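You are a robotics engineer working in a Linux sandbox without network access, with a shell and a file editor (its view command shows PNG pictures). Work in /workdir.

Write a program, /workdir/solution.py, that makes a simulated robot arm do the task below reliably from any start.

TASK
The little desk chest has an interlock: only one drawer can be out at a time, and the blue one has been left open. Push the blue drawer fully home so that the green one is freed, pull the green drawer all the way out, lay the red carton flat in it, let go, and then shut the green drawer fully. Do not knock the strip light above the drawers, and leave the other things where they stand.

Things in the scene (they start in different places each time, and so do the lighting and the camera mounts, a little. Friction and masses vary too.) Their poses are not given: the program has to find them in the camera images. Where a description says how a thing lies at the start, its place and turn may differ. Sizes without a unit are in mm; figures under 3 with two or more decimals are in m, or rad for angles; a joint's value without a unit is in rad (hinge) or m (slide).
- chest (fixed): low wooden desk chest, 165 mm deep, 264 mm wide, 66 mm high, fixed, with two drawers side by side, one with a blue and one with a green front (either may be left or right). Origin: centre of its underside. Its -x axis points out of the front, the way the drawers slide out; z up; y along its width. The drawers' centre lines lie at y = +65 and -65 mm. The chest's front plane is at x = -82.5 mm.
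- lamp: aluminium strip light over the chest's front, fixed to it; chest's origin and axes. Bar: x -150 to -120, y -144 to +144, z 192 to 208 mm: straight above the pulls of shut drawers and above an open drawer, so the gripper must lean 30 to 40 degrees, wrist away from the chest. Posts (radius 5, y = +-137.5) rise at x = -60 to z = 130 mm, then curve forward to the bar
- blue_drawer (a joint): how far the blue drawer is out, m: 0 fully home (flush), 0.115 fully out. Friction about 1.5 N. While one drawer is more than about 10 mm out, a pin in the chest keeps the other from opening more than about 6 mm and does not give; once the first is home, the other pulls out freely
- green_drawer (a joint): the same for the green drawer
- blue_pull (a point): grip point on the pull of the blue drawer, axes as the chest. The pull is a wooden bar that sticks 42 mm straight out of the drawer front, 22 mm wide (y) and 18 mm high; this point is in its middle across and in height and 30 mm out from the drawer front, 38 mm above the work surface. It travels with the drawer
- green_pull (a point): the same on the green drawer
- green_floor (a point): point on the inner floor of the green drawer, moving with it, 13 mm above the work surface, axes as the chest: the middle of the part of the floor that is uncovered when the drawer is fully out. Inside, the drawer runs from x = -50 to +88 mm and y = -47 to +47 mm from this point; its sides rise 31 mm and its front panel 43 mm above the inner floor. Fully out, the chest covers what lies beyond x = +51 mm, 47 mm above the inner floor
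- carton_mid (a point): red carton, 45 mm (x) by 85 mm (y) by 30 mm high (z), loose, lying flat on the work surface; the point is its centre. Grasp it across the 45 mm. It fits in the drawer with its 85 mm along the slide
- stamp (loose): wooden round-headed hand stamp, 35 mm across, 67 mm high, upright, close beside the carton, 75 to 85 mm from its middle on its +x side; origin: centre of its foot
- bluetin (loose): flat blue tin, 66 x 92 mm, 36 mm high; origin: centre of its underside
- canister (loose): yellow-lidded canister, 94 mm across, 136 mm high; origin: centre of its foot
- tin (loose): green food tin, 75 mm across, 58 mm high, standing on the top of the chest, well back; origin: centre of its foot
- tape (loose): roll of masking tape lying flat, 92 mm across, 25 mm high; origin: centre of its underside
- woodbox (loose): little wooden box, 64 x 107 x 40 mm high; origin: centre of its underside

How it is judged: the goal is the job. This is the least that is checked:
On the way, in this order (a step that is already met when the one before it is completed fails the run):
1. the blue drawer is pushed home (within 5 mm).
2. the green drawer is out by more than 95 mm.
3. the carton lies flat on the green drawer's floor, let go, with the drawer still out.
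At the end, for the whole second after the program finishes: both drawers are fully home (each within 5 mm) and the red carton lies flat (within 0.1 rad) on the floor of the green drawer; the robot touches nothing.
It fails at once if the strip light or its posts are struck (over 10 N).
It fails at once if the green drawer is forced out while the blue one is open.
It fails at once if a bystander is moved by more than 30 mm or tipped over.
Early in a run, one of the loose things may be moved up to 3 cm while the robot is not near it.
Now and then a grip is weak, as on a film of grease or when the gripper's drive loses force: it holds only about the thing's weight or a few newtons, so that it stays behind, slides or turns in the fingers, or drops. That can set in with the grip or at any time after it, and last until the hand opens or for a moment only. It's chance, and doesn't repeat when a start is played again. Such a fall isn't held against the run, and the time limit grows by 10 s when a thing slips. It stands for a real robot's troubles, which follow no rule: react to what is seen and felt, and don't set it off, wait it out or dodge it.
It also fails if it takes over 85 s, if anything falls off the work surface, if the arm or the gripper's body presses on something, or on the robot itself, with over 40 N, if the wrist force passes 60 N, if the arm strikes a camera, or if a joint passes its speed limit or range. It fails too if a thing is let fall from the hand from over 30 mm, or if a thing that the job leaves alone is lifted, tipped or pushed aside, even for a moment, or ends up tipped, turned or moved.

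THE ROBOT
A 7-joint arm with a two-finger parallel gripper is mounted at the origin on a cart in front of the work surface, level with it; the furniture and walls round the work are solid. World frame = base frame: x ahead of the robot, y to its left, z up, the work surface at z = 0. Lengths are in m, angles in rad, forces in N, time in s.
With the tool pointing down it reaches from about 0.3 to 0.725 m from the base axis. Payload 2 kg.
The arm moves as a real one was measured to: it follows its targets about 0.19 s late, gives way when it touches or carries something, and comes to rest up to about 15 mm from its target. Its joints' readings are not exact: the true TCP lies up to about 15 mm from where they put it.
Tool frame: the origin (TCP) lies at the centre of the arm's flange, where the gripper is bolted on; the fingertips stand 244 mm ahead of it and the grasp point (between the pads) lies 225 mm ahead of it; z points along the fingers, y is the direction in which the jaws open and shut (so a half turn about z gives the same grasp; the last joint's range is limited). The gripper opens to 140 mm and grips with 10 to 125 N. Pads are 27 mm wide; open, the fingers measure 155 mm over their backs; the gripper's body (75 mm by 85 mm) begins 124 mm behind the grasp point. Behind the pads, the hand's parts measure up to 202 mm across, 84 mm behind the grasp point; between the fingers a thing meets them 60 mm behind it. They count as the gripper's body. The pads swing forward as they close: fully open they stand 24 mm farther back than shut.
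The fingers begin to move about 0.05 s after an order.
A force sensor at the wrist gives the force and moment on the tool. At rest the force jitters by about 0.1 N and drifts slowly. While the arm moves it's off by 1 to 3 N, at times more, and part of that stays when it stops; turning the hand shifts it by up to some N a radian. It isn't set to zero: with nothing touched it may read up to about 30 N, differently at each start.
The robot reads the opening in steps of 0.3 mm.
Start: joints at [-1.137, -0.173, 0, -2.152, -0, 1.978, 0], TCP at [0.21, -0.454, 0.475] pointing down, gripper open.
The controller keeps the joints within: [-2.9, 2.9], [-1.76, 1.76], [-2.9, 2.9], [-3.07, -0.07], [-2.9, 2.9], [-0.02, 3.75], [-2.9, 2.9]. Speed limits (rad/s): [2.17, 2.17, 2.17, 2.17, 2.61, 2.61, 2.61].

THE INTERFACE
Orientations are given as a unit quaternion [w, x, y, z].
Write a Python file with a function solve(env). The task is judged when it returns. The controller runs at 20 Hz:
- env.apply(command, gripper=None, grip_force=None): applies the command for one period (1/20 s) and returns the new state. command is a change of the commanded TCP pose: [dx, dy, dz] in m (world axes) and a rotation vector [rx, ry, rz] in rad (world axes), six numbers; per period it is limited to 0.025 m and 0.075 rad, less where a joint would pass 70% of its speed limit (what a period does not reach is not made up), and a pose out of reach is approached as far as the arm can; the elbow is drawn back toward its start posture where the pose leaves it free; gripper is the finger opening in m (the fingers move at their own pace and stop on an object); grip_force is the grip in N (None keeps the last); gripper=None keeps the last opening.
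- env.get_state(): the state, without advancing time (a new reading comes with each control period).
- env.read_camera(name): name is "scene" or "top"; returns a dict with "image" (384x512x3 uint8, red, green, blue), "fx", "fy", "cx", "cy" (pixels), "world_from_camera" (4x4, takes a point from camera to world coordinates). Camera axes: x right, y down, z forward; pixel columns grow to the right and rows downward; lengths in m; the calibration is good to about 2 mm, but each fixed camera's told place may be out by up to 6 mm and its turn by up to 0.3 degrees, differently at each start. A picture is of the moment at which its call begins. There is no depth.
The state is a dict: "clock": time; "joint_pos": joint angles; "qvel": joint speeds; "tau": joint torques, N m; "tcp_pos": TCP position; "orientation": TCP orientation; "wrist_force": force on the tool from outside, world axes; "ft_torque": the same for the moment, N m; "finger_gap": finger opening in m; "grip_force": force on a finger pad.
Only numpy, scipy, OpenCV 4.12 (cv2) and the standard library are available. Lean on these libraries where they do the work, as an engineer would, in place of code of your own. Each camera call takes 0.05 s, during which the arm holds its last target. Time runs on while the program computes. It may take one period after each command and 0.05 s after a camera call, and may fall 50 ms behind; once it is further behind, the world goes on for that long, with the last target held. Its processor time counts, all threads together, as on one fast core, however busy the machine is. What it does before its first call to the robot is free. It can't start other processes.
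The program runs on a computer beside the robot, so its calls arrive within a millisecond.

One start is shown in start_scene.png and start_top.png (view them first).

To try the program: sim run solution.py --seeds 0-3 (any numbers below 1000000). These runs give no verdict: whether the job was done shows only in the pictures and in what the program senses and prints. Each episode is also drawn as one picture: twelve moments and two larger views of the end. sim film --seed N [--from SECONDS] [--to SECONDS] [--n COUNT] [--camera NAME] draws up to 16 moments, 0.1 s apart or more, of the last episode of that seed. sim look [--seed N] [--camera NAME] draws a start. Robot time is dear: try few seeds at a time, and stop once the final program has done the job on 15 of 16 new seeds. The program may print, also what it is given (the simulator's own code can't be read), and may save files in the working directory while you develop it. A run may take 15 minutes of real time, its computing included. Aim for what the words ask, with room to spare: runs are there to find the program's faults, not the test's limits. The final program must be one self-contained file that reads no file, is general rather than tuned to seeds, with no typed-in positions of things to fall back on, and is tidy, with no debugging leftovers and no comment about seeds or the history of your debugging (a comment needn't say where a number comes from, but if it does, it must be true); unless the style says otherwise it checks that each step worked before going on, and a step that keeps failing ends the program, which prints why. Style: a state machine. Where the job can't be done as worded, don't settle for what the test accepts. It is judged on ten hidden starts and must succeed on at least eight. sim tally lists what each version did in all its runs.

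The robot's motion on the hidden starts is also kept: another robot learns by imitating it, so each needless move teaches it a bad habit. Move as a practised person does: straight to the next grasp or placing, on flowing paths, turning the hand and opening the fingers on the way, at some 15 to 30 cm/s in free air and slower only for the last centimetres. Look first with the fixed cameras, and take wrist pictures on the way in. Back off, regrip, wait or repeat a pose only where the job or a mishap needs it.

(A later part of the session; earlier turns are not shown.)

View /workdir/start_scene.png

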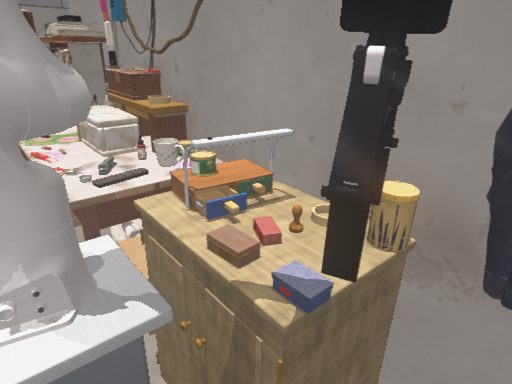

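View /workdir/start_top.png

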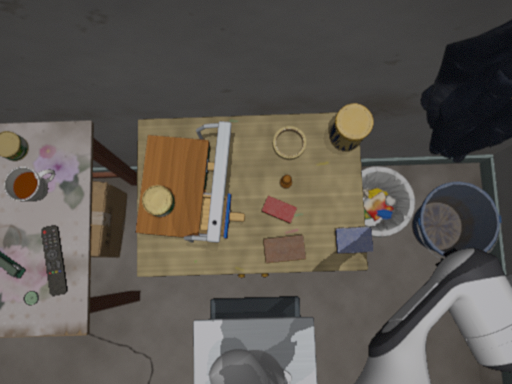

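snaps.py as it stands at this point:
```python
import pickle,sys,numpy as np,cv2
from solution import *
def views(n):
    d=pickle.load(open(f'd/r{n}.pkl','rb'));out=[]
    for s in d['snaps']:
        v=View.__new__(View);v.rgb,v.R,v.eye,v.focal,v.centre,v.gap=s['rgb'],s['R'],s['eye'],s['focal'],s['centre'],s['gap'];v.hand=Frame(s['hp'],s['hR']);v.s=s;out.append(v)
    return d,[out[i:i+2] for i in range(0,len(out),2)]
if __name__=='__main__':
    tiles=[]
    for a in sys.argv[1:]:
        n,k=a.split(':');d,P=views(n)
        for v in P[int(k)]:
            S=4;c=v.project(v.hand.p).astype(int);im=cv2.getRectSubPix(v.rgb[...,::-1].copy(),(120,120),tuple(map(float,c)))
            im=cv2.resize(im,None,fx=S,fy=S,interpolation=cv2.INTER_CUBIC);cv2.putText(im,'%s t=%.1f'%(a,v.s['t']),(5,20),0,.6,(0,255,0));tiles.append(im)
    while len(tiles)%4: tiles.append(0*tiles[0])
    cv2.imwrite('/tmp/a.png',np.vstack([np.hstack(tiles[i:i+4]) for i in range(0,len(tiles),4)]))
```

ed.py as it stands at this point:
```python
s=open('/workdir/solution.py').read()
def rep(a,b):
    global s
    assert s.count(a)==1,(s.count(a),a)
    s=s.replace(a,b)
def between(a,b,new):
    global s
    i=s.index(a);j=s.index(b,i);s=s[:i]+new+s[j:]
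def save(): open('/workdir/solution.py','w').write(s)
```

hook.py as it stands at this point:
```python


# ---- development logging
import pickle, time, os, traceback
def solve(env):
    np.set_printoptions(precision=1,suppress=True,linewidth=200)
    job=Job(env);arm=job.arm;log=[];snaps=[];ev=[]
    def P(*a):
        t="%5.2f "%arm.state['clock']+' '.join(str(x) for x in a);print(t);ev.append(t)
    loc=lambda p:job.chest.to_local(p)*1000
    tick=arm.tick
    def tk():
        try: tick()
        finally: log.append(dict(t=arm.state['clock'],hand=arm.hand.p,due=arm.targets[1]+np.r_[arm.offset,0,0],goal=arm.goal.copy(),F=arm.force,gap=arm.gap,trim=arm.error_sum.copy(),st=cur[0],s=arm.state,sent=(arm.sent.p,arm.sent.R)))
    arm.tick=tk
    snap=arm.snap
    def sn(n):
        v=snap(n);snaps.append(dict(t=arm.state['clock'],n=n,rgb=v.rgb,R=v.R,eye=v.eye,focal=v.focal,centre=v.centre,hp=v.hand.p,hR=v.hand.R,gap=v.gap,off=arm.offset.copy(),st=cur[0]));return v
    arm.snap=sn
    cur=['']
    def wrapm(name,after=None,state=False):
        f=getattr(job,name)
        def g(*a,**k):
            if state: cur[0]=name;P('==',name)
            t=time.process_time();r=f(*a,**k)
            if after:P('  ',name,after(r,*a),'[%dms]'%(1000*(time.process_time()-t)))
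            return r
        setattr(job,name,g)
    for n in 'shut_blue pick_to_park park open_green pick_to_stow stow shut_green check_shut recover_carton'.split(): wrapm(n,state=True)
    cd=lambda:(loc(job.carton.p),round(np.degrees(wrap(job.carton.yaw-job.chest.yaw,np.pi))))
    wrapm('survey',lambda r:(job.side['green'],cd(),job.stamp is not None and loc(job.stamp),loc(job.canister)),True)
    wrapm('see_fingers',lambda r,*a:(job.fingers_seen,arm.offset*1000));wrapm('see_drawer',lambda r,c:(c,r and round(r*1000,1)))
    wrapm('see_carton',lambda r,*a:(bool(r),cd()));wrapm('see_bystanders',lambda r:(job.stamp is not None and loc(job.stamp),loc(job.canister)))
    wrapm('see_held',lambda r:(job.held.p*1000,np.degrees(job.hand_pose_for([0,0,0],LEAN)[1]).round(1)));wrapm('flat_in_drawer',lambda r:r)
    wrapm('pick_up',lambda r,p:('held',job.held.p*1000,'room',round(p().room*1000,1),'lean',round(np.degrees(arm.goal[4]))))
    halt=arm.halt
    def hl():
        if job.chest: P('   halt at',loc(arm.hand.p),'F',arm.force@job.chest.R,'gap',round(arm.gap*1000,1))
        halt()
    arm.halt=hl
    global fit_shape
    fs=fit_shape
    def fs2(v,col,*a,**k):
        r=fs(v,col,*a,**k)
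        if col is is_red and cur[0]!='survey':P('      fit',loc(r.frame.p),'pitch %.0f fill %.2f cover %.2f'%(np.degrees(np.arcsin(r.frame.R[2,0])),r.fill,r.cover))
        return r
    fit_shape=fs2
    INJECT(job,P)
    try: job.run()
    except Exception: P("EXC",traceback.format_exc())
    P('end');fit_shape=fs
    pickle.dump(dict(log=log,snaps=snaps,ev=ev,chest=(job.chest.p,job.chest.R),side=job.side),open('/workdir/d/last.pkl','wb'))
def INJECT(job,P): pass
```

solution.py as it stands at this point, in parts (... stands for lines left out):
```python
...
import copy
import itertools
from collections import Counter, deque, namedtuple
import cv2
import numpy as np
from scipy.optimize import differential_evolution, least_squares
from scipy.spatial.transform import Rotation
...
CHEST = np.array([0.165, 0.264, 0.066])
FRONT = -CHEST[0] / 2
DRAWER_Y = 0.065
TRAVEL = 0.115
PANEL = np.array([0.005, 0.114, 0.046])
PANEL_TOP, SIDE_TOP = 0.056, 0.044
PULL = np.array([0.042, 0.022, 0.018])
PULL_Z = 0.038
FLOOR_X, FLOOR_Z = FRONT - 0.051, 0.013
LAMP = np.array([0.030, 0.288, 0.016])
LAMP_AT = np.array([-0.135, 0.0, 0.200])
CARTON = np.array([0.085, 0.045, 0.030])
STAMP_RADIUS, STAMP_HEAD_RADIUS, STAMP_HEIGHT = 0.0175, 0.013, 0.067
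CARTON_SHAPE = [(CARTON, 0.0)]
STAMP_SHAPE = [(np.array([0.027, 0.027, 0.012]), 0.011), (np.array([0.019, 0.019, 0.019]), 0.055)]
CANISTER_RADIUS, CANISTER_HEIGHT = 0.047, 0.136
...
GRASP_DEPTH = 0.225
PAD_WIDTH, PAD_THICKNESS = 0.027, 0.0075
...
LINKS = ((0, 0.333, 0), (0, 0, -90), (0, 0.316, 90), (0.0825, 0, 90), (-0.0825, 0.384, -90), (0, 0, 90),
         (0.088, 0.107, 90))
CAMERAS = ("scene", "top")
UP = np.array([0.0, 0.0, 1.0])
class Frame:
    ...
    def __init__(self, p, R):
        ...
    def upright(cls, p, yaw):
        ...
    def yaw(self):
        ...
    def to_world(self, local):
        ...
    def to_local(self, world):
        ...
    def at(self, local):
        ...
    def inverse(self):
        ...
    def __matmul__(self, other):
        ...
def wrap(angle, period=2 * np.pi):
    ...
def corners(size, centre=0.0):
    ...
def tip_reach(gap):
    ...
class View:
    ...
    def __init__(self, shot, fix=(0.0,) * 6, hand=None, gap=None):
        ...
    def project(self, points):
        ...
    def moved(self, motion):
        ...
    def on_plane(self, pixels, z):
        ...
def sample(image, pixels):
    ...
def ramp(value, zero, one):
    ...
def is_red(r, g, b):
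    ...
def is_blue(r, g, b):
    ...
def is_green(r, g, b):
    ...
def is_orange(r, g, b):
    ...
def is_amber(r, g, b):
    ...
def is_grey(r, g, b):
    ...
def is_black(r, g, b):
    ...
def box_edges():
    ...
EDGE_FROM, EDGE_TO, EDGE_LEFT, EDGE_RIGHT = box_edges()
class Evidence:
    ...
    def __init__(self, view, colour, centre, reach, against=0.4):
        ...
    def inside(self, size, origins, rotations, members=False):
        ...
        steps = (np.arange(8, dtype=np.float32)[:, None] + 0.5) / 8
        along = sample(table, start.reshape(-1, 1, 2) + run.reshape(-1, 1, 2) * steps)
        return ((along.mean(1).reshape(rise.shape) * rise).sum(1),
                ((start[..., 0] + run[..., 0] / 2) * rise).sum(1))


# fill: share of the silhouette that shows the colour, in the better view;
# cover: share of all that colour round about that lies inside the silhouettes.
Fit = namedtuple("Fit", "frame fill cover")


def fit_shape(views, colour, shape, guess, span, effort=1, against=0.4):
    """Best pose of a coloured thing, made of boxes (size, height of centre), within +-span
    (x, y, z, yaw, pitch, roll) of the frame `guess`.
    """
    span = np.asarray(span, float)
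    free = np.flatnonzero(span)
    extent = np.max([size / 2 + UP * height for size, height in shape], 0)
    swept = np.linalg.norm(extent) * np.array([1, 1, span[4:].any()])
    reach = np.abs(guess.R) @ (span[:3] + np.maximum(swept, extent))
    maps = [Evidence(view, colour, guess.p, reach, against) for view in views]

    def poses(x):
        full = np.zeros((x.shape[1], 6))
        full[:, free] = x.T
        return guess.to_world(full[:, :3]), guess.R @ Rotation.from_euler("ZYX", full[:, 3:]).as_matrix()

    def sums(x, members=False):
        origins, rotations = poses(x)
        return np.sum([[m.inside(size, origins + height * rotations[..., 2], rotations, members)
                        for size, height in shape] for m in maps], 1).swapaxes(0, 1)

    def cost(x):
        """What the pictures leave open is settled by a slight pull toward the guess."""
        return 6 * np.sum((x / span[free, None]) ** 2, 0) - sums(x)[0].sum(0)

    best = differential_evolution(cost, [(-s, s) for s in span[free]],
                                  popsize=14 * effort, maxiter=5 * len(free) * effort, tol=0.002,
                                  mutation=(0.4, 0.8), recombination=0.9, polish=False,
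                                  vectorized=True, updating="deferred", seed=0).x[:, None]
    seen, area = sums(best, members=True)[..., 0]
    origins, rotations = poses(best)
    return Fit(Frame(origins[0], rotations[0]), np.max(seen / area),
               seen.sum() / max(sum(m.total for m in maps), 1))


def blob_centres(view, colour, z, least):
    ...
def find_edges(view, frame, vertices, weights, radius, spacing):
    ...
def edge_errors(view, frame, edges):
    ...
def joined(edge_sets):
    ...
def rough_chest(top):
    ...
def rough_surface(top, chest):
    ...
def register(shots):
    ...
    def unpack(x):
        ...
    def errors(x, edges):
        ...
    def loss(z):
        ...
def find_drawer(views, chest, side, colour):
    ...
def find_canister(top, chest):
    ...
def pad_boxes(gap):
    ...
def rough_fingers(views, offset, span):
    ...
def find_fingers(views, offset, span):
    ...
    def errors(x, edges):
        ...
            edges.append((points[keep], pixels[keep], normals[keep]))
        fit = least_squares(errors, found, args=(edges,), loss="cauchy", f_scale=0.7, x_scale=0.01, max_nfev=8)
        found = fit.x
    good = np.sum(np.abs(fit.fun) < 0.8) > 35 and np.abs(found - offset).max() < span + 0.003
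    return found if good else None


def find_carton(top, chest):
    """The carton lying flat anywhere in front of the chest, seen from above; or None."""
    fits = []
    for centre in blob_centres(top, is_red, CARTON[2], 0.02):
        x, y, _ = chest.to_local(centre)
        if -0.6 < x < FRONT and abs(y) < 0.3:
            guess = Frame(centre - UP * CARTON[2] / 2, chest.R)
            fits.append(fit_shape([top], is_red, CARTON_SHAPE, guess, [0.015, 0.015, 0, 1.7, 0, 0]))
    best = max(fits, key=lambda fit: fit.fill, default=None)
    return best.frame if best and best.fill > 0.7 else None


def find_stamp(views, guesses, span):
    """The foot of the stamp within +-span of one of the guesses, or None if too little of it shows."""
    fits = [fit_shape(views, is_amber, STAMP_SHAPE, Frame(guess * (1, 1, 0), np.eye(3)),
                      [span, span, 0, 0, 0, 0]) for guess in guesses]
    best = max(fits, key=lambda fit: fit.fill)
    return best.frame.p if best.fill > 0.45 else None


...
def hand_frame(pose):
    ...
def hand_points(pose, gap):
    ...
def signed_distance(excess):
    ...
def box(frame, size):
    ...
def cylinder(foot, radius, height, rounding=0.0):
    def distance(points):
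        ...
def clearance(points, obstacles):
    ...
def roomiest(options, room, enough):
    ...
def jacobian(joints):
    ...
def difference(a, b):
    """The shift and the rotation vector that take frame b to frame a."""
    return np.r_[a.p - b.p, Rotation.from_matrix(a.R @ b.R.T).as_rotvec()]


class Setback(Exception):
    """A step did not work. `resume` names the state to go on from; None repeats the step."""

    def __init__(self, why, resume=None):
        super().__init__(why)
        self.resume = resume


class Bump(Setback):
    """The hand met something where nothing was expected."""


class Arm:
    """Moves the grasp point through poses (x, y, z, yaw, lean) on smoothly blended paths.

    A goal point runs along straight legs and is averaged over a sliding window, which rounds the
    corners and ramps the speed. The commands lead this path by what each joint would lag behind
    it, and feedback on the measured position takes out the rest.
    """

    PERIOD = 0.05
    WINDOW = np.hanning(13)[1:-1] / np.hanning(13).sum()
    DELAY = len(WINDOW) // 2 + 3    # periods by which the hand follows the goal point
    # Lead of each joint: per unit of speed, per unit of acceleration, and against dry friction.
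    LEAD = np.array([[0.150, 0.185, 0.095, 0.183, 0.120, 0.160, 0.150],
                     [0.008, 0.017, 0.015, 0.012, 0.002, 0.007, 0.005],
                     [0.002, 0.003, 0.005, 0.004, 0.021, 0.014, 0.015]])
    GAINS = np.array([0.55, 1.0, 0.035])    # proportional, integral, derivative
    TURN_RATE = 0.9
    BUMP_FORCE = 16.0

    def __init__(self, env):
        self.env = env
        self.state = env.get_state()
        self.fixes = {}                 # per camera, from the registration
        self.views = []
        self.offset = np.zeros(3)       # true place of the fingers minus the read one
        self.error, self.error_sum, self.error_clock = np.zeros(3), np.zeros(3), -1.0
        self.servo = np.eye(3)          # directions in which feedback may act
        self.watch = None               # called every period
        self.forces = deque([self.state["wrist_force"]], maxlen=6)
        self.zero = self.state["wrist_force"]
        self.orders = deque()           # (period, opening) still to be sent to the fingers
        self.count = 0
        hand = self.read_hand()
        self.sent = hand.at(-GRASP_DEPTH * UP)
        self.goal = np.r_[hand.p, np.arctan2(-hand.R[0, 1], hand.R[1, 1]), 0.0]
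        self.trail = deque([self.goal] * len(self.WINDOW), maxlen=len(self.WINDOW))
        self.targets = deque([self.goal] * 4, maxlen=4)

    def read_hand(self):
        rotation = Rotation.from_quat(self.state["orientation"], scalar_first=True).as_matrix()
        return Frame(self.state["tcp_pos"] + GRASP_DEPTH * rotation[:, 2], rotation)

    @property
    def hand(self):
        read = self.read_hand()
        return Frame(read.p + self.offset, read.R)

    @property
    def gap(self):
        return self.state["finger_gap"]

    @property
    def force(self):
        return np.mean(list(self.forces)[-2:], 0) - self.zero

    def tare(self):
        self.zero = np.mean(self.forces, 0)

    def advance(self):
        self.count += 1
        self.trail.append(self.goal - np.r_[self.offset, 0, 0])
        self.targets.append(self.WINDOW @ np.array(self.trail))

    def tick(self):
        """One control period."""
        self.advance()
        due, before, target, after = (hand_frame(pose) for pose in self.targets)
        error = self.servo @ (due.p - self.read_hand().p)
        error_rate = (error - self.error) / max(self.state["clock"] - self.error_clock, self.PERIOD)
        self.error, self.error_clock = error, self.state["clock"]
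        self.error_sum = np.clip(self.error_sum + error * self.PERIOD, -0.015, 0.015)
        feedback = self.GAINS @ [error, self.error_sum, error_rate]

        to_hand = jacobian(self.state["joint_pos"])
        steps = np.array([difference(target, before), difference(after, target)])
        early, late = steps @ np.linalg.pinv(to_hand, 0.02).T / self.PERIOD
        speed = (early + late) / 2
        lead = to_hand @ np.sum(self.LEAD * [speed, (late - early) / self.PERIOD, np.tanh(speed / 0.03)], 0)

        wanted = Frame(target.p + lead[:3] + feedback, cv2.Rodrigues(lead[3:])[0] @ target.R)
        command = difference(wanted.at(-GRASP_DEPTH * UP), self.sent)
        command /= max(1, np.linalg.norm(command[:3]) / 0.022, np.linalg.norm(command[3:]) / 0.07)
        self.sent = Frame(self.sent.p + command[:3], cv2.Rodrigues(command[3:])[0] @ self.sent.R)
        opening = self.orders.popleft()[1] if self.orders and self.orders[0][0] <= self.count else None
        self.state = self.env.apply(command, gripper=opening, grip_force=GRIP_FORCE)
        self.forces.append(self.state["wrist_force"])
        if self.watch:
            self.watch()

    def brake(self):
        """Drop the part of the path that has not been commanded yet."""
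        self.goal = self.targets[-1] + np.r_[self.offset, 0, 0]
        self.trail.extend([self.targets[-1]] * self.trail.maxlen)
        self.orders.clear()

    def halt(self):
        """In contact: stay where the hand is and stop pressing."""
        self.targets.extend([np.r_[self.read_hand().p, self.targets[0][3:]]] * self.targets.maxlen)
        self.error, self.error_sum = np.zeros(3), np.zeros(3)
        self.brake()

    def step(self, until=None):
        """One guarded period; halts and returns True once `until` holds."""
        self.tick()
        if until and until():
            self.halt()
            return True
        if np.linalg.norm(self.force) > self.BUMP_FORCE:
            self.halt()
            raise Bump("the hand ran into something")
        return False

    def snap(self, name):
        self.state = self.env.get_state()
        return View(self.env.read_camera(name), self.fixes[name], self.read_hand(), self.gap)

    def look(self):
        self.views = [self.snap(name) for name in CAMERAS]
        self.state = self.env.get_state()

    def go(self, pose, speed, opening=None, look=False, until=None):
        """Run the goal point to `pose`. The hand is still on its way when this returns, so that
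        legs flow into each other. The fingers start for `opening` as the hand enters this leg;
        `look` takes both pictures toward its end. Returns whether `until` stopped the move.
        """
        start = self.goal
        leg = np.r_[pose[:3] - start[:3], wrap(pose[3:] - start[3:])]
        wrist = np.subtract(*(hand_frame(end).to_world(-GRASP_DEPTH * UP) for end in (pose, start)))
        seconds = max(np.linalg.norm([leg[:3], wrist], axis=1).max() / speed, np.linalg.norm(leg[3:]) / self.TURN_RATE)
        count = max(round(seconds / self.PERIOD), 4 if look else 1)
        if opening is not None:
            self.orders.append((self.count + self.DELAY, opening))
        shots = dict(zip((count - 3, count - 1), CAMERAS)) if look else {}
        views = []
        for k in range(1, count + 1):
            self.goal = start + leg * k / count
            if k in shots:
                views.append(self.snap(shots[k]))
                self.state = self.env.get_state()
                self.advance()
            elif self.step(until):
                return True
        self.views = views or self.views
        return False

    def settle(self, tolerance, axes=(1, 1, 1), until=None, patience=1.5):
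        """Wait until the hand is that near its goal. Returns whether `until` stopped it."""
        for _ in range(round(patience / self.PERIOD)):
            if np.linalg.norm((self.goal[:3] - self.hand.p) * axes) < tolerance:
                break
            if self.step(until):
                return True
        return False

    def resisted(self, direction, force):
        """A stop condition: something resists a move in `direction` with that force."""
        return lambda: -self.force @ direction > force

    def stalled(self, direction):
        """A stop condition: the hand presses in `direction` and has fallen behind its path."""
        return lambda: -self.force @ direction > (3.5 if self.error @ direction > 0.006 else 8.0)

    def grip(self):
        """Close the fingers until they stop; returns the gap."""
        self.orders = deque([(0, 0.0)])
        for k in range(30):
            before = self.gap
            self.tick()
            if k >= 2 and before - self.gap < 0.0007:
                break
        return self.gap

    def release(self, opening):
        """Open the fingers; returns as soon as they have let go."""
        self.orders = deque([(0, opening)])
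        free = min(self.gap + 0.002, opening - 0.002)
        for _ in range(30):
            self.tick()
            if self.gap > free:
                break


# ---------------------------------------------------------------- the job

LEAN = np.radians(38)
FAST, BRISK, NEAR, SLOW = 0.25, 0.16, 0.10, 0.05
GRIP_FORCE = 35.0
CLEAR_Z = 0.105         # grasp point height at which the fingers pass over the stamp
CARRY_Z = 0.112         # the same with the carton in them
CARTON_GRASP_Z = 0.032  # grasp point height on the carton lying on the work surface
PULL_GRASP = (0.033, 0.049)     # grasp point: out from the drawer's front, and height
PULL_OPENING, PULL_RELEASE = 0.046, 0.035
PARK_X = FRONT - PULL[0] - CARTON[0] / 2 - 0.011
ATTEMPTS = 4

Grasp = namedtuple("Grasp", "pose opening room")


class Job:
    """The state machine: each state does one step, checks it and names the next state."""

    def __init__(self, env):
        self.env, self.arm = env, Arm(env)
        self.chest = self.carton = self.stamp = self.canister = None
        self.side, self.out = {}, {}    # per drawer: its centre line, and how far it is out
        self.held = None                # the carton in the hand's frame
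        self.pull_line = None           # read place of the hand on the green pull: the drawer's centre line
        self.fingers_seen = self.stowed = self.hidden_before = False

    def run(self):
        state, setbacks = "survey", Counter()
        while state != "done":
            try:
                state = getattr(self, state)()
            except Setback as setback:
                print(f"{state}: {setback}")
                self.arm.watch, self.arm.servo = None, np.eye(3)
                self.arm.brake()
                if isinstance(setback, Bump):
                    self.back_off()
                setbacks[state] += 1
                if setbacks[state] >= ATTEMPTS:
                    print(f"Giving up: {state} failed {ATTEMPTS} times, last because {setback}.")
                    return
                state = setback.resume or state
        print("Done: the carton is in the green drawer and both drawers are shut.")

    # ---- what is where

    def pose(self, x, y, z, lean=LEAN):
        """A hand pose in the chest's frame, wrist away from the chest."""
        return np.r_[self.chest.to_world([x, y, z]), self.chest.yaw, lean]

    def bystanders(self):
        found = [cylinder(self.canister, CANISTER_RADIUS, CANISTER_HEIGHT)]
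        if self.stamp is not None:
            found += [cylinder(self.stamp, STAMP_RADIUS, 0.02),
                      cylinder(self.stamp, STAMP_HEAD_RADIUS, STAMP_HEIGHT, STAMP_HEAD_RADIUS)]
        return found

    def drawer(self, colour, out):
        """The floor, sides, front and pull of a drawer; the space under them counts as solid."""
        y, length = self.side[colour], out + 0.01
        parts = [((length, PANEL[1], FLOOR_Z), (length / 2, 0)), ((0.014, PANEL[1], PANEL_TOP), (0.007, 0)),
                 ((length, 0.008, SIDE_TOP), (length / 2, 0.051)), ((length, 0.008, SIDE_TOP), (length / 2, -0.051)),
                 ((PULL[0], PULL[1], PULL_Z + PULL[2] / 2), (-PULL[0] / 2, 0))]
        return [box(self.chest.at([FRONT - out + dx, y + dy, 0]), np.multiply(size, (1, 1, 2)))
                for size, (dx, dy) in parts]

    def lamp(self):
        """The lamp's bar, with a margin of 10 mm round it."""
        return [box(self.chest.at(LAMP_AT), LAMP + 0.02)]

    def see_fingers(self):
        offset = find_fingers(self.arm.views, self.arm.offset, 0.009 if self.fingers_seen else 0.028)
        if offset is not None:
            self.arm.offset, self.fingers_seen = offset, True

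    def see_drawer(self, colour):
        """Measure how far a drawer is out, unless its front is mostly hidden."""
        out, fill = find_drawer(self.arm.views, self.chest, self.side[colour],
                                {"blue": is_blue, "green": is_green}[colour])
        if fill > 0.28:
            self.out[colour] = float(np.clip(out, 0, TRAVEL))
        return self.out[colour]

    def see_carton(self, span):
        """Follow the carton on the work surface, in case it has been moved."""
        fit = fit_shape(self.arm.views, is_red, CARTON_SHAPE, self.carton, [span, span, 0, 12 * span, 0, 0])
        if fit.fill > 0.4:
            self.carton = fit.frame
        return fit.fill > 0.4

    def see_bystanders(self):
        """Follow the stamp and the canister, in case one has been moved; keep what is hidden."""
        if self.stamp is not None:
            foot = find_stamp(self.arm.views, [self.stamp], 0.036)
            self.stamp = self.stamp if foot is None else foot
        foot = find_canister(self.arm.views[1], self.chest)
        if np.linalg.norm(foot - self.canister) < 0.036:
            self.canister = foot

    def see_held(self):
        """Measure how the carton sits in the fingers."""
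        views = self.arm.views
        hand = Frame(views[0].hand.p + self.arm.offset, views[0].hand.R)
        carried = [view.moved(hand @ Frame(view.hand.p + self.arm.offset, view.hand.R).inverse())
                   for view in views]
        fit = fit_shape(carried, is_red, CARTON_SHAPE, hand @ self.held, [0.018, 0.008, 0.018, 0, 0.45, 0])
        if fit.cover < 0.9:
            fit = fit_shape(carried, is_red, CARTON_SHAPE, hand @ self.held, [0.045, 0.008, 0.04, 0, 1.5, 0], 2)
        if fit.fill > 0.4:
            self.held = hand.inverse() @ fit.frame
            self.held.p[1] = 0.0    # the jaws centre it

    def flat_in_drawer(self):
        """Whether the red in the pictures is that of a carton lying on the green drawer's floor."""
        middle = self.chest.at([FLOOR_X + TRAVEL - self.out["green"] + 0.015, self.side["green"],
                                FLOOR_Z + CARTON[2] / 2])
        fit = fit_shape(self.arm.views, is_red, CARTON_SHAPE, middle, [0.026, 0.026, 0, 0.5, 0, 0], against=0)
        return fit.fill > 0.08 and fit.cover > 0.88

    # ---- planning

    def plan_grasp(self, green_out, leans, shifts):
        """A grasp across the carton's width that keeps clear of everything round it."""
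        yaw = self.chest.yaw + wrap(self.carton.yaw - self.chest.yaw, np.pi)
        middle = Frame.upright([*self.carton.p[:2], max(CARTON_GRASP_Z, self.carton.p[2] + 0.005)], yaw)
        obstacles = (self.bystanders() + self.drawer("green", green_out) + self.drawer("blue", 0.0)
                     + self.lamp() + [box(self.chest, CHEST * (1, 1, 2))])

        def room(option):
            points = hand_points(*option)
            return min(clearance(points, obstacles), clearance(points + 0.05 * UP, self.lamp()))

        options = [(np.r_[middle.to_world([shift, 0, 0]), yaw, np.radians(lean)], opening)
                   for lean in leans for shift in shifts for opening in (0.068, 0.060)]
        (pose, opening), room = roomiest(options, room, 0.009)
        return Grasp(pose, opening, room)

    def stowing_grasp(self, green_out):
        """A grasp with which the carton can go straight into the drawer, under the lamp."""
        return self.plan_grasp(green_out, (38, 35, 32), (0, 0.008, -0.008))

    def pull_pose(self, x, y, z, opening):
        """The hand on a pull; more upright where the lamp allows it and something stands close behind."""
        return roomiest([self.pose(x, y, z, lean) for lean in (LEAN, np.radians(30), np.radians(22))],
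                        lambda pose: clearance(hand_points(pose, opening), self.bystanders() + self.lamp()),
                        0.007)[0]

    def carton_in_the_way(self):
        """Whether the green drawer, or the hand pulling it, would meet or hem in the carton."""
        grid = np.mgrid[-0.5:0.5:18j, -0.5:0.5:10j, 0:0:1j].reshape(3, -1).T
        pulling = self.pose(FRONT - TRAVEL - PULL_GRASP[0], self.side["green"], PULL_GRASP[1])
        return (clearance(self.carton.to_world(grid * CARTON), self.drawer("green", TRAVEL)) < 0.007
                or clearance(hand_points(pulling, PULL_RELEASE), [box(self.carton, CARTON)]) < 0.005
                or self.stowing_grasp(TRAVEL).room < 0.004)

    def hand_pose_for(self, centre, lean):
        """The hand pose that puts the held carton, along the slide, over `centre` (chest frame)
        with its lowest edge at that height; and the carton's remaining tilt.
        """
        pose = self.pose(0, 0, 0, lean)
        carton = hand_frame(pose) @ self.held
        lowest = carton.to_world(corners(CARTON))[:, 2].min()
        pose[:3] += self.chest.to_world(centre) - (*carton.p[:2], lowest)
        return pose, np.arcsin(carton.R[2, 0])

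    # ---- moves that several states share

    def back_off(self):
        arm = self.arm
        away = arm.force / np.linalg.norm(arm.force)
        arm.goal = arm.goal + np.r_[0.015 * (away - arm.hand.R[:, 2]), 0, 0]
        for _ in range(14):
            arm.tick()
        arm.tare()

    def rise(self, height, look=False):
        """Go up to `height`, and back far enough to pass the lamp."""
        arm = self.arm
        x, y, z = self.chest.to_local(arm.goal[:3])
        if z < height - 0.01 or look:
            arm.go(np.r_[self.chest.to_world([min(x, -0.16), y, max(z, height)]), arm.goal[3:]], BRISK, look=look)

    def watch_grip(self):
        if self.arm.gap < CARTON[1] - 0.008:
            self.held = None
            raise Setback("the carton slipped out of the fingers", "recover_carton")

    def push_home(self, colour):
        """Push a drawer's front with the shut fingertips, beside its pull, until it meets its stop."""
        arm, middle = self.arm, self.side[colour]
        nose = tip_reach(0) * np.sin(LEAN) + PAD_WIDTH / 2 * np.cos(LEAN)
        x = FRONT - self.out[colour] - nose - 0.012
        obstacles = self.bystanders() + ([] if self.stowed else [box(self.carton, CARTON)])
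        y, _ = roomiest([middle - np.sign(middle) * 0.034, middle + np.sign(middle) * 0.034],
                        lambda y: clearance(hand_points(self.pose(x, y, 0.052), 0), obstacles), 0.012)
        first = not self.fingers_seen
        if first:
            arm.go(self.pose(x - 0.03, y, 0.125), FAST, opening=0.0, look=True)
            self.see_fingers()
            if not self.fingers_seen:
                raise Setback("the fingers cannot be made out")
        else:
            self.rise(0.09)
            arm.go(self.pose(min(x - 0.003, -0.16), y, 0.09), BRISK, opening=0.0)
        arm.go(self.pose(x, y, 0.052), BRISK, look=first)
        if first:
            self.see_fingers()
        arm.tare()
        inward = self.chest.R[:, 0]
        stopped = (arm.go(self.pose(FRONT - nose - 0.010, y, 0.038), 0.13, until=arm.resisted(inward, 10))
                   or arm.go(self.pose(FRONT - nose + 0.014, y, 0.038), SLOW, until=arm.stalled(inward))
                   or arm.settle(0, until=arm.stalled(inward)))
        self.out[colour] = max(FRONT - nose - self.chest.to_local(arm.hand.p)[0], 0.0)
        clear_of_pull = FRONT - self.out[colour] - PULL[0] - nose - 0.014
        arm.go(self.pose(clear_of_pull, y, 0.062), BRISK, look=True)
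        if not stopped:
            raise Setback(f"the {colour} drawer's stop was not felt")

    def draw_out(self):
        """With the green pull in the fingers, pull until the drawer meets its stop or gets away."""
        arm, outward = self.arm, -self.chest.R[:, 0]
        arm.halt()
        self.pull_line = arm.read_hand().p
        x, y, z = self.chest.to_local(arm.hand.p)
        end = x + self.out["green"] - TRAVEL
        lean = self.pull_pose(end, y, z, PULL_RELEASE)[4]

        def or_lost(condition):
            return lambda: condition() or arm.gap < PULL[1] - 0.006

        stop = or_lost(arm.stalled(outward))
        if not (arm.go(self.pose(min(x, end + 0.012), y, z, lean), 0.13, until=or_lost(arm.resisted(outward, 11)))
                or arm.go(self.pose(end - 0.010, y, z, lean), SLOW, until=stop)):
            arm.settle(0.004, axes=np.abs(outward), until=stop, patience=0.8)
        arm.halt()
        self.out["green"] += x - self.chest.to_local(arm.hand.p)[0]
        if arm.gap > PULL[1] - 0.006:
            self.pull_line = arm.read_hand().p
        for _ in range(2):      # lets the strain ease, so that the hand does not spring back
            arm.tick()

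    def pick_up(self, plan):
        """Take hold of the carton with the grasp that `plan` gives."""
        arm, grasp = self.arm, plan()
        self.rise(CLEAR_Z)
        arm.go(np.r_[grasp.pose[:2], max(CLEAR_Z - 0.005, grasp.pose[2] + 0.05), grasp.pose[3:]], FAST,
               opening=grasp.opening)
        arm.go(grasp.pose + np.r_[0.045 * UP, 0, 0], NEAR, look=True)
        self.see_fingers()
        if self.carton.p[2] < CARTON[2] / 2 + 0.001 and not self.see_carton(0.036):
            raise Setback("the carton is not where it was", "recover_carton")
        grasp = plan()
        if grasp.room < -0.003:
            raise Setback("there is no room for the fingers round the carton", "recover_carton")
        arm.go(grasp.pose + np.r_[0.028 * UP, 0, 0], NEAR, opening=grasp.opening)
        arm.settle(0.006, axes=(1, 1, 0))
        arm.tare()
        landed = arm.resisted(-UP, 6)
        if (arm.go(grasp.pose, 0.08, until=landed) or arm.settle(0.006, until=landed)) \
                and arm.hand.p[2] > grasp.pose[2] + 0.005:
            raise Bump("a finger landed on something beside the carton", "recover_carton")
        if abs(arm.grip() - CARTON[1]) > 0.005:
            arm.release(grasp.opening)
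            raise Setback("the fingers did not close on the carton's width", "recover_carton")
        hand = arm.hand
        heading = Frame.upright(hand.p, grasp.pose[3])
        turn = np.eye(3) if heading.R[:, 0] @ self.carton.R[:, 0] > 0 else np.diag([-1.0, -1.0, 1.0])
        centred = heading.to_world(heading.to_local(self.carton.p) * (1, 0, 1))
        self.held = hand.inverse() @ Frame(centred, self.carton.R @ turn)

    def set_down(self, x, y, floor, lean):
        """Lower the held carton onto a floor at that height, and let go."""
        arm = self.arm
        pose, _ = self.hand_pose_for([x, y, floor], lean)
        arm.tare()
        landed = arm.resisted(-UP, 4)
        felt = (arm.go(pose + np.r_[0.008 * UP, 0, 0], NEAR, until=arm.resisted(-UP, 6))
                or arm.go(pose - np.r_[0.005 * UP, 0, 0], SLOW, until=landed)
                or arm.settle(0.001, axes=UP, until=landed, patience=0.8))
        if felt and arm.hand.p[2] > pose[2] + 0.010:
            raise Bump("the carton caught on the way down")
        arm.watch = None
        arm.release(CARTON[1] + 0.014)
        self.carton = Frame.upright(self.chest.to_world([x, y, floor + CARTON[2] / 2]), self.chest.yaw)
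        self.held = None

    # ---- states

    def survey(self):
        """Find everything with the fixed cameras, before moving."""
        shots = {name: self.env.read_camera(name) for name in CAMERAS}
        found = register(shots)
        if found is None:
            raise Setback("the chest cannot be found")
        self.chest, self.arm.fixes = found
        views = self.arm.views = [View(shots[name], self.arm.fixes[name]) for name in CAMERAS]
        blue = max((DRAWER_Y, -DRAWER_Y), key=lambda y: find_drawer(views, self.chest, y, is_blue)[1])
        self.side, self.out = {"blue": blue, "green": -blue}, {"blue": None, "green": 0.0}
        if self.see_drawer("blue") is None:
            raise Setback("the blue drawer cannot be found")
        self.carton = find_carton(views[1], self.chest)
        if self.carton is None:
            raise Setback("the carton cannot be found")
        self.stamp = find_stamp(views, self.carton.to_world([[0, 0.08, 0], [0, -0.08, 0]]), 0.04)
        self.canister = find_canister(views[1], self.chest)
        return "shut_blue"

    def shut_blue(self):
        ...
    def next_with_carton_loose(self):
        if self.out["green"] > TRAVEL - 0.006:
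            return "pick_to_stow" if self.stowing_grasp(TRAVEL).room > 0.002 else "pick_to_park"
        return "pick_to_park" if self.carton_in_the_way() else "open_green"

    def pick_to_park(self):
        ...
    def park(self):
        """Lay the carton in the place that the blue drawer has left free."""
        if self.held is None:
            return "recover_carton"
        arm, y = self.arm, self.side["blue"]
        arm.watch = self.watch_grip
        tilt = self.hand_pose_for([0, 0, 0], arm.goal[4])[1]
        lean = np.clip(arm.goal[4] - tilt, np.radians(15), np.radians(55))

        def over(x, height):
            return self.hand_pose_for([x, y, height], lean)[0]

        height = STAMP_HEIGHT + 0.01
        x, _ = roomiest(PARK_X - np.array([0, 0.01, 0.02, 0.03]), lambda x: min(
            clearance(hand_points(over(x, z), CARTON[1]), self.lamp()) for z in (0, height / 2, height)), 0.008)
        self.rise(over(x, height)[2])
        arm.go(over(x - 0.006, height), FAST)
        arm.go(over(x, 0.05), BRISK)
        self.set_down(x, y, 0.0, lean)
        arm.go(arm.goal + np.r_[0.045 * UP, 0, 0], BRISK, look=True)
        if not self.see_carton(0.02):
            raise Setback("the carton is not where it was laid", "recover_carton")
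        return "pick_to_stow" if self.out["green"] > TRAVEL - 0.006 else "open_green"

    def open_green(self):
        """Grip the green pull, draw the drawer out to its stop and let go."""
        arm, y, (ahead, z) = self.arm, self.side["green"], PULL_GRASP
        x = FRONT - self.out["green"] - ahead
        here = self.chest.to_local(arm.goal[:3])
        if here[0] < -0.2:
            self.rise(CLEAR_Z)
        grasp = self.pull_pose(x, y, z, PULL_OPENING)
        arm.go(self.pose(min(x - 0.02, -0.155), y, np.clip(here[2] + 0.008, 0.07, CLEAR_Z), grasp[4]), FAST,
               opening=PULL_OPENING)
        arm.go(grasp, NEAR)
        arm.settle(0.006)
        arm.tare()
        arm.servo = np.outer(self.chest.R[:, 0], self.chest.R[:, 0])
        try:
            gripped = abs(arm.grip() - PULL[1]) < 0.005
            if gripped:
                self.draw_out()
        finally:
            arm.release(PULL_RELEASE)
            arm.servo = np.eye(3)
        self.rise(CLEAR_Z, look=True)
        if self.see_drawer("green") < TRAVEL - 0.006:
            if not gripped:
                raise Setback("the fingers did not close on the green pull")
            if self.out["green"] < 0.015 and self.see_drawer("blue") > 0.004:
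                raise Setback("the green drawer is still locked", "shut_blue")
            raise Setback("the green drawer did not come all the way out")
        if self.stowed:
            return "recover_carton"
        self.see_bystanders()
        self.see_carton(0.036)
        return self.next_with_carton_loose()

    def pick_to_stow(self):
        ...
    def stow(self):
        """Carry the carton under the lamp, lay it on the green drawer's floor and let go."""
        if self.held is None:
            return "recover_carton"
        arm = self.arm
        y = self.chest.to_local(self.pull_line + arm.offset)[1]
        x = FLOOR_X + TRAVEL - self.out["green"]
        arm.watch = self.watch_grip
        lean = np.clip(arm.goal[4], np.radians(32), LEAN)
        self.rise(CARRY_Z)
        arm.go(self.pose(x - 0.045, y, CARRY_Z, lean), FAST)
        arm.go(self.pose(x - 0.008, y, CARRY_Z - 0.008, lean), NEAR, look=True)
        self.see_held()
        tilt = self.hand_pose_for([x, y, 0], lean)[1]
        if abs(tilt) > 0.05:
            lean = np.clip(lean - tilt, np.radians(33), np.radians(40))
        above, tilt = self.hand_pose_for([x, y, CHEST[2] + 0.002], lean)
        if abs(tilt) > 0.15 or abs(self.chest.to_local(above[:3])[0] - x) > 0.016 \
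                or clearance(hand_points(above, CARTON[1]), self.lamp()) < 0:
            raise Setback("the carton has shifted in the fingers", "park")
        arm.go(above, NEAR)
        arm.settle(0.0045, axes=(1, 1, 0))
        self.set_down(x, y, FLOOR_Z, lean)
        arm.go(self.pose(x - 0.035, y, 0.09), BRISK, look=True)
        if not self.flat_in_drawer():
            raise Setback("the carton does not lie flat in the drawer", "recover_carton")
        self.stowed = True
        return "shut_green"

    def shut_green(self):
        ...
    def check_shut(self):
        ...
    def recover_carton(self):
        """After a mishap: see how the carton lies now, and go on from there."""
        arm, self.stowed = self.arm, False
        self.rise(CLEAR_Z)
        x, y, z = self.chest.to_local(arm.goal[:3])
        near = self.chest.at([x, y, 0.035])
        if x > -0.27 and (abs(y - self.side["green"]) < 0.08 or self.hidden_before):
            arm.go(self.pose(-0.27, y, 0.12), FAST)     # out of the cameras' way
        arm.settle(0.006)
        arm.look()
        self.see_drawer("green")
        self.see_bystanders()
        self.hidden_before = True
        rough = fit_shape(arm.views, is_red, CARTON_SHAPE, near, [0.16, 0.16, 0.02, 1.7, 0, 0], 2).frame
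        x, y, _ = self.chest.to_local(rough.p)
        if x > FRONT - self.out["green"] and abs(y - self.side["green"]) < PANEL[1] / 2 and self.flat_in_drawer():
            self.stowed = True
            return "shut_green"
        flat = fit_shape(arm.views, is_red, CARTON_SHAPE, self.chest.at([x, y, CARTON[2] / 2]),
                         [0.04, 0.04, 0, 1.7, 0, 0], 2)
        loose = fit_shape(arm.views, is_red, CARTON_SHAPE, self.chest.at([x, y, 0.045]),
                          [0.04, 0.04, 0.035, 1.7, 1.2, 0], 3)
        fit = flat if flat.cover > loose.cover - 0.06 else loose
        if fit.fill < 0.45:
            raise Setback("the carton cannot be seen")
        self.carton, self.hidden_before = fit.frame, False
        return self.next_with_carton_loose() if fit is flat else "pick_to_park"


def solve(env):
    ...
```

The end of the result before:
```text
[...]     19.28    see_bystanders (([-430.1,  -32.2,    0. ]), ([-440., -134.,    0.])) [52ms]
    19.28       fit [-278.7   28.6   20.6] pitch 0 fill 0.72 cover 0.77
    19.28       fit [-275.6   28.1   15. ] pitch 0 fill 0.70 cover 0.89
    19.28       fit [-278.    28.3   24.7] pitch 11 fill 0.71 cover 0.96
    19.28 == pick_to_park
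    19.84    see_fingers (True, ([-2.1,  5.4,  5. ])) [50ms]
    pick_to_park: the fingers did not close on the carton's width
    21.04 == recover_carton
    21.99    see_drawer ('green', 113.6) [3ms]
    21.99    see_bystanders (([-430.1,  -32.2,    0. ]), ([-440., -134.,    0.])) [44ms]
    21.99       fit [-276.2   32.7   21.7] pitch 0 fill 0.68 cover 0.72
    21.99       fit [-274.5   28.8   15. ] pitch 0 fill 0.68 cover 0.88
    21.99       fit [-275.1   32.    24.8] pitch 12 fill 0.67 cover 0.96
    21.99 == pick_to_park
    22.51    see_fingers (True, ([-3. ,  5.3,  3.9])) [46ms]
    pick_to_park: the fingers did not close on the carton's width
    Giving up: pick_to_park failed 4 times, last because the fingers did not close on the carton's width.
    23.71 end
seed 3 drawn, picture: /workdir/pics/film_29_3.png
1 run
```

```bash
cd /workdir; python3 snaps.py 3:5 3:6 3:7 6:6 0:6 0:8; sim tally | tail -4
```

View /tmp/a.png

```text
version 13, dev.py: 1 runs, on seeds 0; peak wrist force 11 N, highest fall 11 mm, largest shift of a thing to be left alone 0 mm
version 14, dev.py: 1 runs, on seeds 6; peak wrist force 12 N, highest fall 12 mm, largest shift of a thing to be left alone 0 mm
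version 15, dev.py: 1 runs, on seeds 3; peak wrist force 10 N, highest fall 21 mm, largest shift of a thing to be left alone 0 mm
The program as it stands hasn't run.
```

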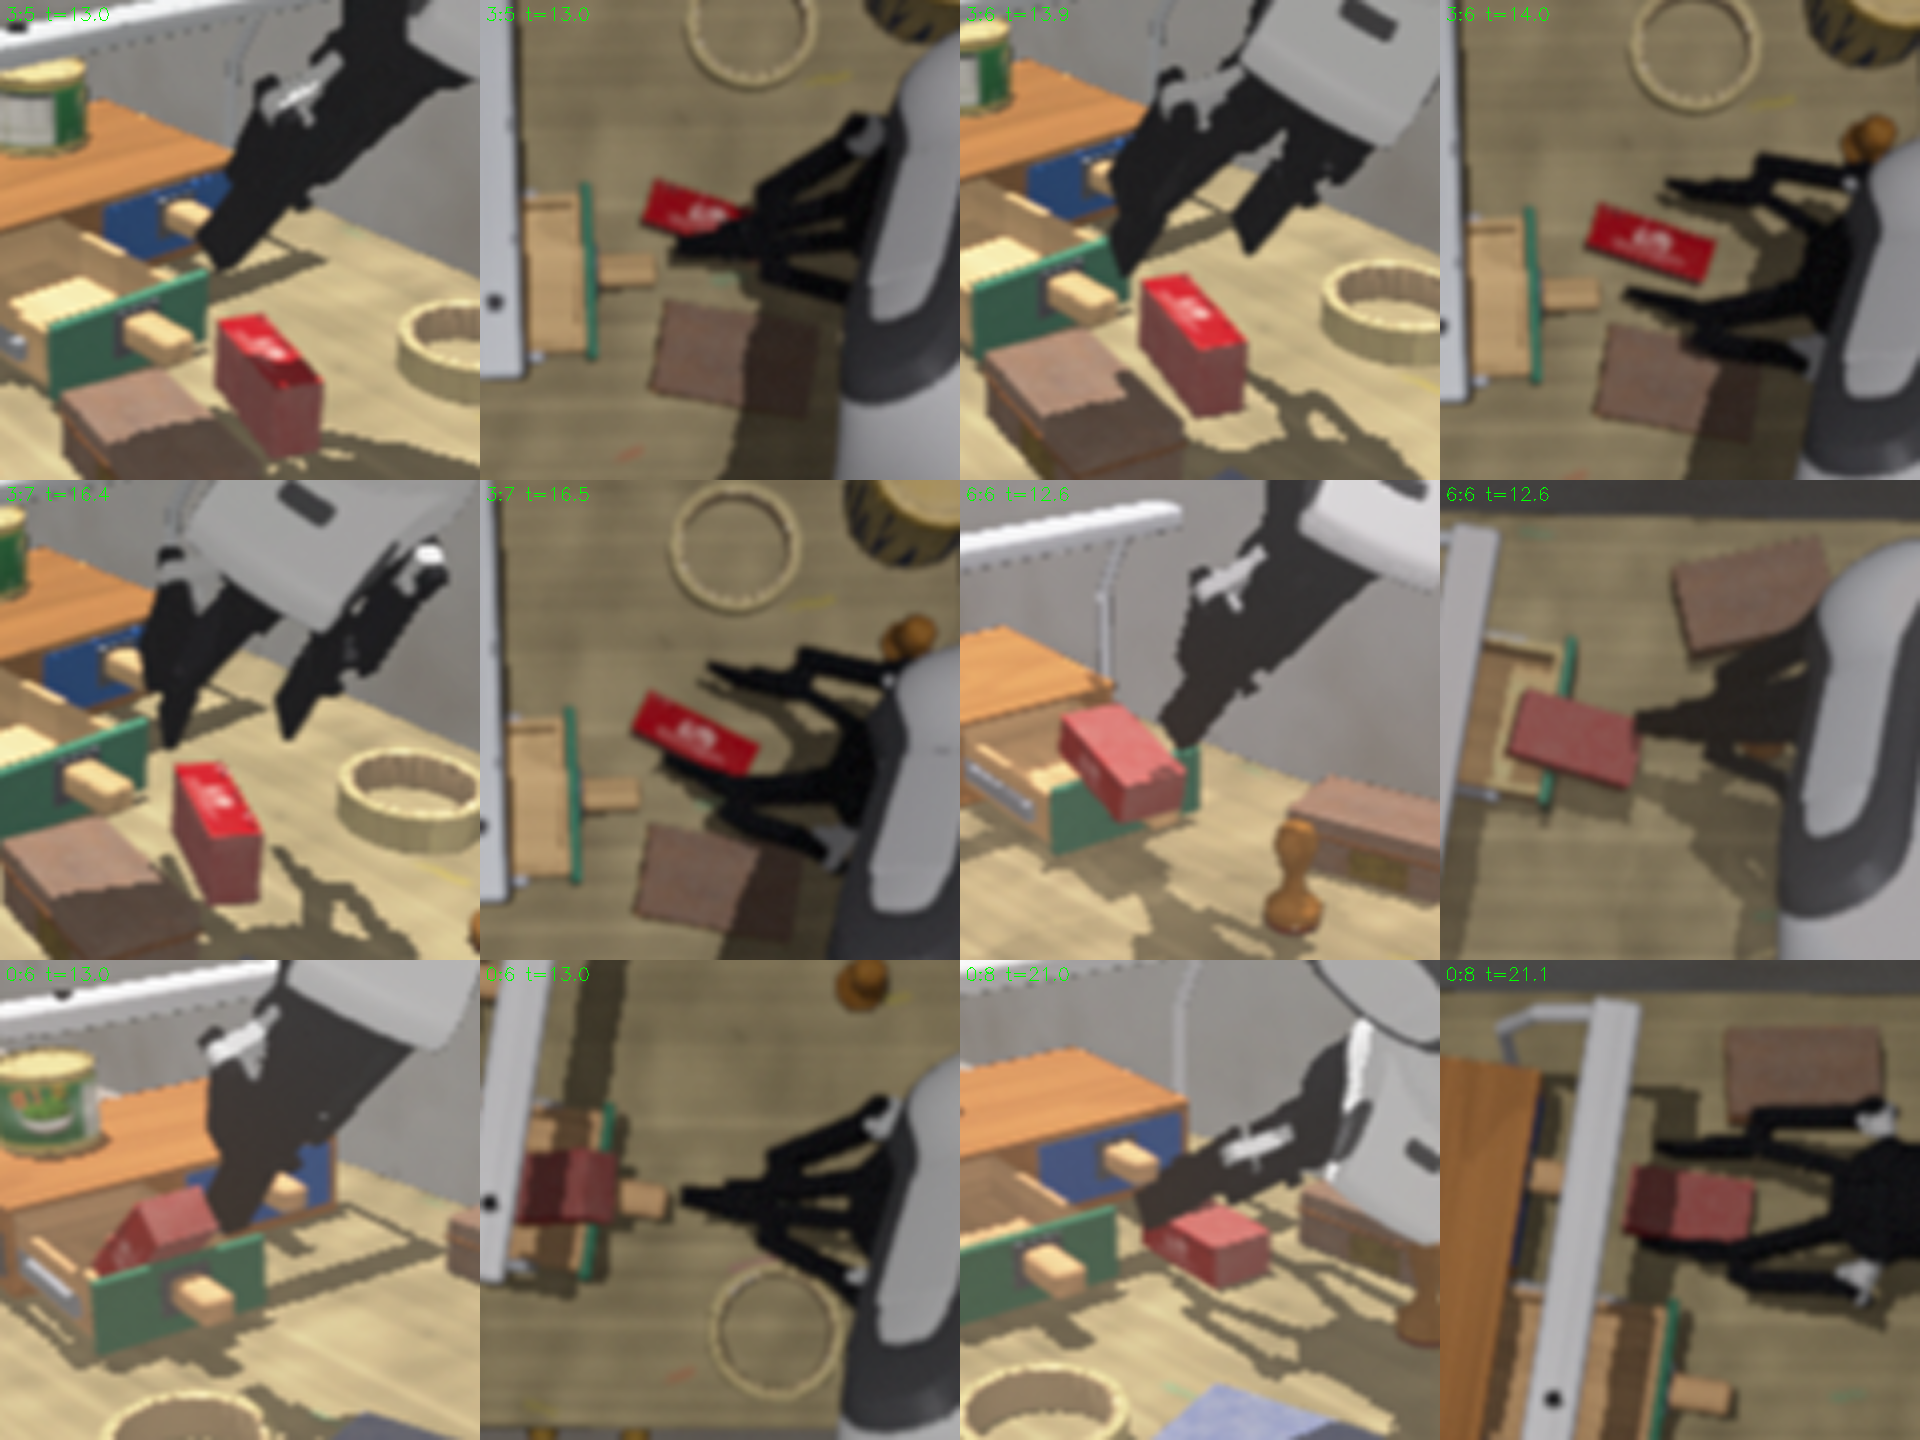

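```bash
cd /workdir; export OPENBLAS_NUM_THREADS=1; python3 - <<'E'
from ed import *
rep('''# cover: share of all that colour round about that lies inside the silhouettes.
Fit = namedtuple("Fit", "frame fill cover")''','''# cover: share of all that colour round about that lies inside the silhouettes; score: their votes.
Fit = namedtuple("Fit", "frame fill cover score")''')
rep("seen.sum() / max(sum(m.total for m in maps), 1))","seen.sum() / max(sum(m.total for m in maps), 1), sums(best)[0].sum())")
rep('''def find_stamp(''','''def find_fallen_carton(views, guess):
    """The carton after a fall near the upright frame `guess`: flat on the work surface, on its
    narrow side, or propped on something, whichever explains the pictures best.
    """
    def fit(height, turn, span):
        return fit_shape(views, is_red, [(CARTON[turn], 0.0)], guess.at(UP * height), span, effort=3)

    flat = fit(CARTON[2] / 2, [0, 1, 2], [0.04, 0.04, 0, 1.7, 0, 0])
    side = fit(CARTON[1] / 2 + FLOOR_Z / 2, [0, 2, 1], [0.04, 0.04, FLOOR_Z / 2, 1.7, 0, 0])
    propped = fit(0.05, [0, 1, 2], [0.04, 0.04, 0.03, 1.7, 1.0, 0])
    side = side._replace(frame=Frame(side.frame.p, side.frame.R @ cv2.Rodrigues(np.array([np.pi / 2, 0, 0]))[0]))
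    return max([(1.06, flat), (1.0, side), (0.97, propped)], key=lambda item: item[0] * item[1].score)[1]


def find_stamp(''')
between("        flat = fit_shape(arm.views, is_red, CARTON_SHAPE, self.chest.at([x, y, CARTON[2] / 2])","\n\ndef solve",'''        fit = find_fallen_carton(arm.views, self.chest.at([x, y, 0]))
        if fit.fill < 0.45:
            raise Setback("the carton cannot be seen")
        self.carton, self.hidden_before = fit.frame, False
        return self.next_with_carton_loose() if self.carton_lies_flat() else "pick_to_park"
''')
rep('''    def flat_in_drawer(self):''','''    def carton_lies_flat(self):
        return self.carton.p[2] < CARTON[2] / 2 + 0.001

    def carton_on_its_side(self):
        return abs(self.carton.R[2, 1]) > 0.7

    def carton_width(self):
        return CARTON[2] if self.carton_on_its_side() else CARTON[1]

    def flat_in_drawer(self):''')
rep("if self.carton.p[2] < CARTON[2] / 2 + 0.001 and not self.see_carton","if self.carton_lies_flat() and not self.see_carton")
rep("self.arm.gap < CARTON[1] - 0.008","self.arm.gap < self.carton_width() - 0.008")
rep("abs(arm.grip() - CARTON[1])","abs(arm.grip() - self.carton_width())")
rep("for opening in (0.068, 0.060)]","for opening in self.carton_width() + np.array([0.023, 0.015])]")
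between("    def set_down(","    # ---- states",'''    def set_down(self, x, y, floor, lean, doubt):
        """Lower the held carton onto a floor at that height, give or take `doubt`, and let go."""
        arm = self.arm
        pose, _ = self.hand_pose_for([x, y, floor], lean)
        arm.tare()
        landed = arm.resisted(-UP, 4)
        felt = (arm.go(pose + np.r_[0.8 * doubt * UP, 0, 0], NEAR, until=arm.resisted(-UP, 6))
                or arm.go(pose - np.r_[0.6 * doubt * UP, 0, 0], SLOW, until=landed)
                or arm.settle(0.002, axes=UP, until=landed, patience=0.8))
        if felt and arm.hand.p[2] > pose[2] + doubt:
            raise Bump("the carton caught on the way down")
        arm.watch = self.held = None
        arm.release(self.carton_width() + 0.014)

''')
rep("self.set_down(x, y, FLOOR_Z, lean)","self.set_down(x, y, FLOOR_Z, lean, 0.010)")
rep('''        arm, y = self.arm, self.side["blue"]
''','''        arm, y = self.arm, self.side["blue"]
        if self.carton_on_its_side():
            y -= np.sign(y) * 0.028     # leaves room to tip it outward
''')
rep("np.radians(15), np.radians(55))","np.radians(15), np.radians(40))")
between("        self.set_down(x, y, 0.0, lean)","    def open_green",'''        sure = self.carton_lies_flat() and abs(tilt) < 0.15
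        self.set_down(x, y, 0.0, lean, 0.010 if sure else 0.022)
        if self.carton_on_its_side():
            return "tip_over"
        self.carton = self.chest.at([x, y, CARTON[2] / 2])
        arm.go(arm.goal + np.r_[0.045 * UP, 0, 0], BRISK, look=True)
        if not self.see_carton(0.03):
            raise Setback("the carton is not where it was laid", "recover_carton")
        return "pick_to_stow" if self.out["green"] > TRAVEL - 0.006 else "open_green"

    def tip_over(self):
        """Push the parked carton's top edge outward, so that it falls from its narrow side flat."""
        arm, outward = self.arm, np.sign(self.side["blue"])
        x, y, _ = self.chest.to_local(arm.goal[:3])
        beside = y - outward * 0.031
        self.rise(0.085)
        arm.go(self.pose(x, beside, 0.085), NEAR, opening=0.0)
        arm.go(self.pose(x, beside, 0.059), NEAR)
        arm.settle(0.005)
        arm.go(self.pose(x, y + outward * 0.012, 0.059), NEAR)
        return "recover_carton"

''')
rep('''        if self.carton_on_its_side():
            return "tip_over"
''','''        if self.carton_on_its_side():
            return "tip_over"
''')
rep('''        if self.out["green"] > TRAVEL''' if False else '''        self.carton, self.hidden_before = fit.frame, False
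''','''        self.carton, self.hidden_before = fit.frame, False
''')
rep('''        self.rise(0.085)
''','''        self.tips += 1
        if self.tips > 2:
            raise Setback("the carton will not tip onto its broad side")
        self.rise(0.085)
''')
rep("        self.fingers_seen = self.stowed = self.hidden_before = False","        self.fingers_seen = self.stowed = self.hidden_before = False\n        self.tips = 0")
save()
E
sed -i 's/check_shut recover_carton/check_shut tip_over recover_carton/' hook.py
cat > t13.py <<'E'
from snaps import *
import solution as S
np.set_printoptions(precision=1,suppress=True,linewidth=200)
fs=S.fit_shape
for n in(3,6,0,7):
    d,P=views(n);ch=Frame(*d['chest'])
    for k,p in enumerate(P):
        if p[0].s['st'] not in('recover_carton','find_carton','pick_to_stow'): continue
        x,y,_=ch.to_local(p[0].hand.p);r=fs(p,is_red,CARTON_SHAPE,ch.at([x,y,.035]),[.16,.16,.02,1.7,0,0],2).frame;x,y,_=ch.to_local(r.p);sc=[]
        S.fit_shape=lambda *a,**k:(sc.append(fs(*a,**k)),sc[-1])[1]
        f=find_fallen_carton(p,ch.at([x,y,0]));print(n,k,p[0].s['st'],[int(s.score) for s in sc],ch.to_local(f.frame.p)*1000,Rotation.from_matrix(ch.R.T@f.frame.R).as_euler('ZYX',degrees=True))
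E
python3 t13.py
```

```text
3 4 pick_to_stow [1231, 1044, 1245] [-381.3   35.    15. ] [-57.1   0.    0. ]
3 5 recover_carton [752, 893, 808] [-275.1   33.    24.8] [-23.3   0.   90. ]
3 7 recover_carton [781, 945, 860] [-278.7   29.8   25.4] [-31.   0.  90.]
3 9 recover_carton [689, 869, 766] [-278.5   29.1   26.1] [-40.1   0.   90. ]
3 11 recover_carton [642, 815, 720] [-279.4   29.3   27.7] [-48.3   0.   90. ]
6 4 pick_to_stow [883, 761, 873] [-324.4   -4.4   15. ] [-11.4   0.    0. ]
6 6 recover_carton [473, 631, 1134] [-209.9  -49.    70.5] [ -3.9 -14.1   0. ]
6 9 pick_to_stow [743, 657, 740] [-179.8   66.7   15. ] [-1.8  0.   0. ]
0 4 pick_to_stow [1101, 977, 1093] [-335.6  -25.    15. ] [-26.5   0.    0. ]
0 6 recover_carton [273, 403, 786] [-163.8   68.7   60.7] [ 4.5 35.6  0. ]
0 9 pick_to_stow [978, 836, 958] [-193.1  -64.    15. ] [0.6 0.  0. ]
7 6 pick_to_stow [847, 763, 833] [-180.9  -63.6   15. ] [1. 0. 0.]
7 7 find_carton [906, 786, 882] [-181.4  -68.2   15. ] [1.4 0.  0. ]
7 8 pick_to_stow [851, 779, 839] [-181.2  -67.7   15. ] [2.3 0.  0. ]
```

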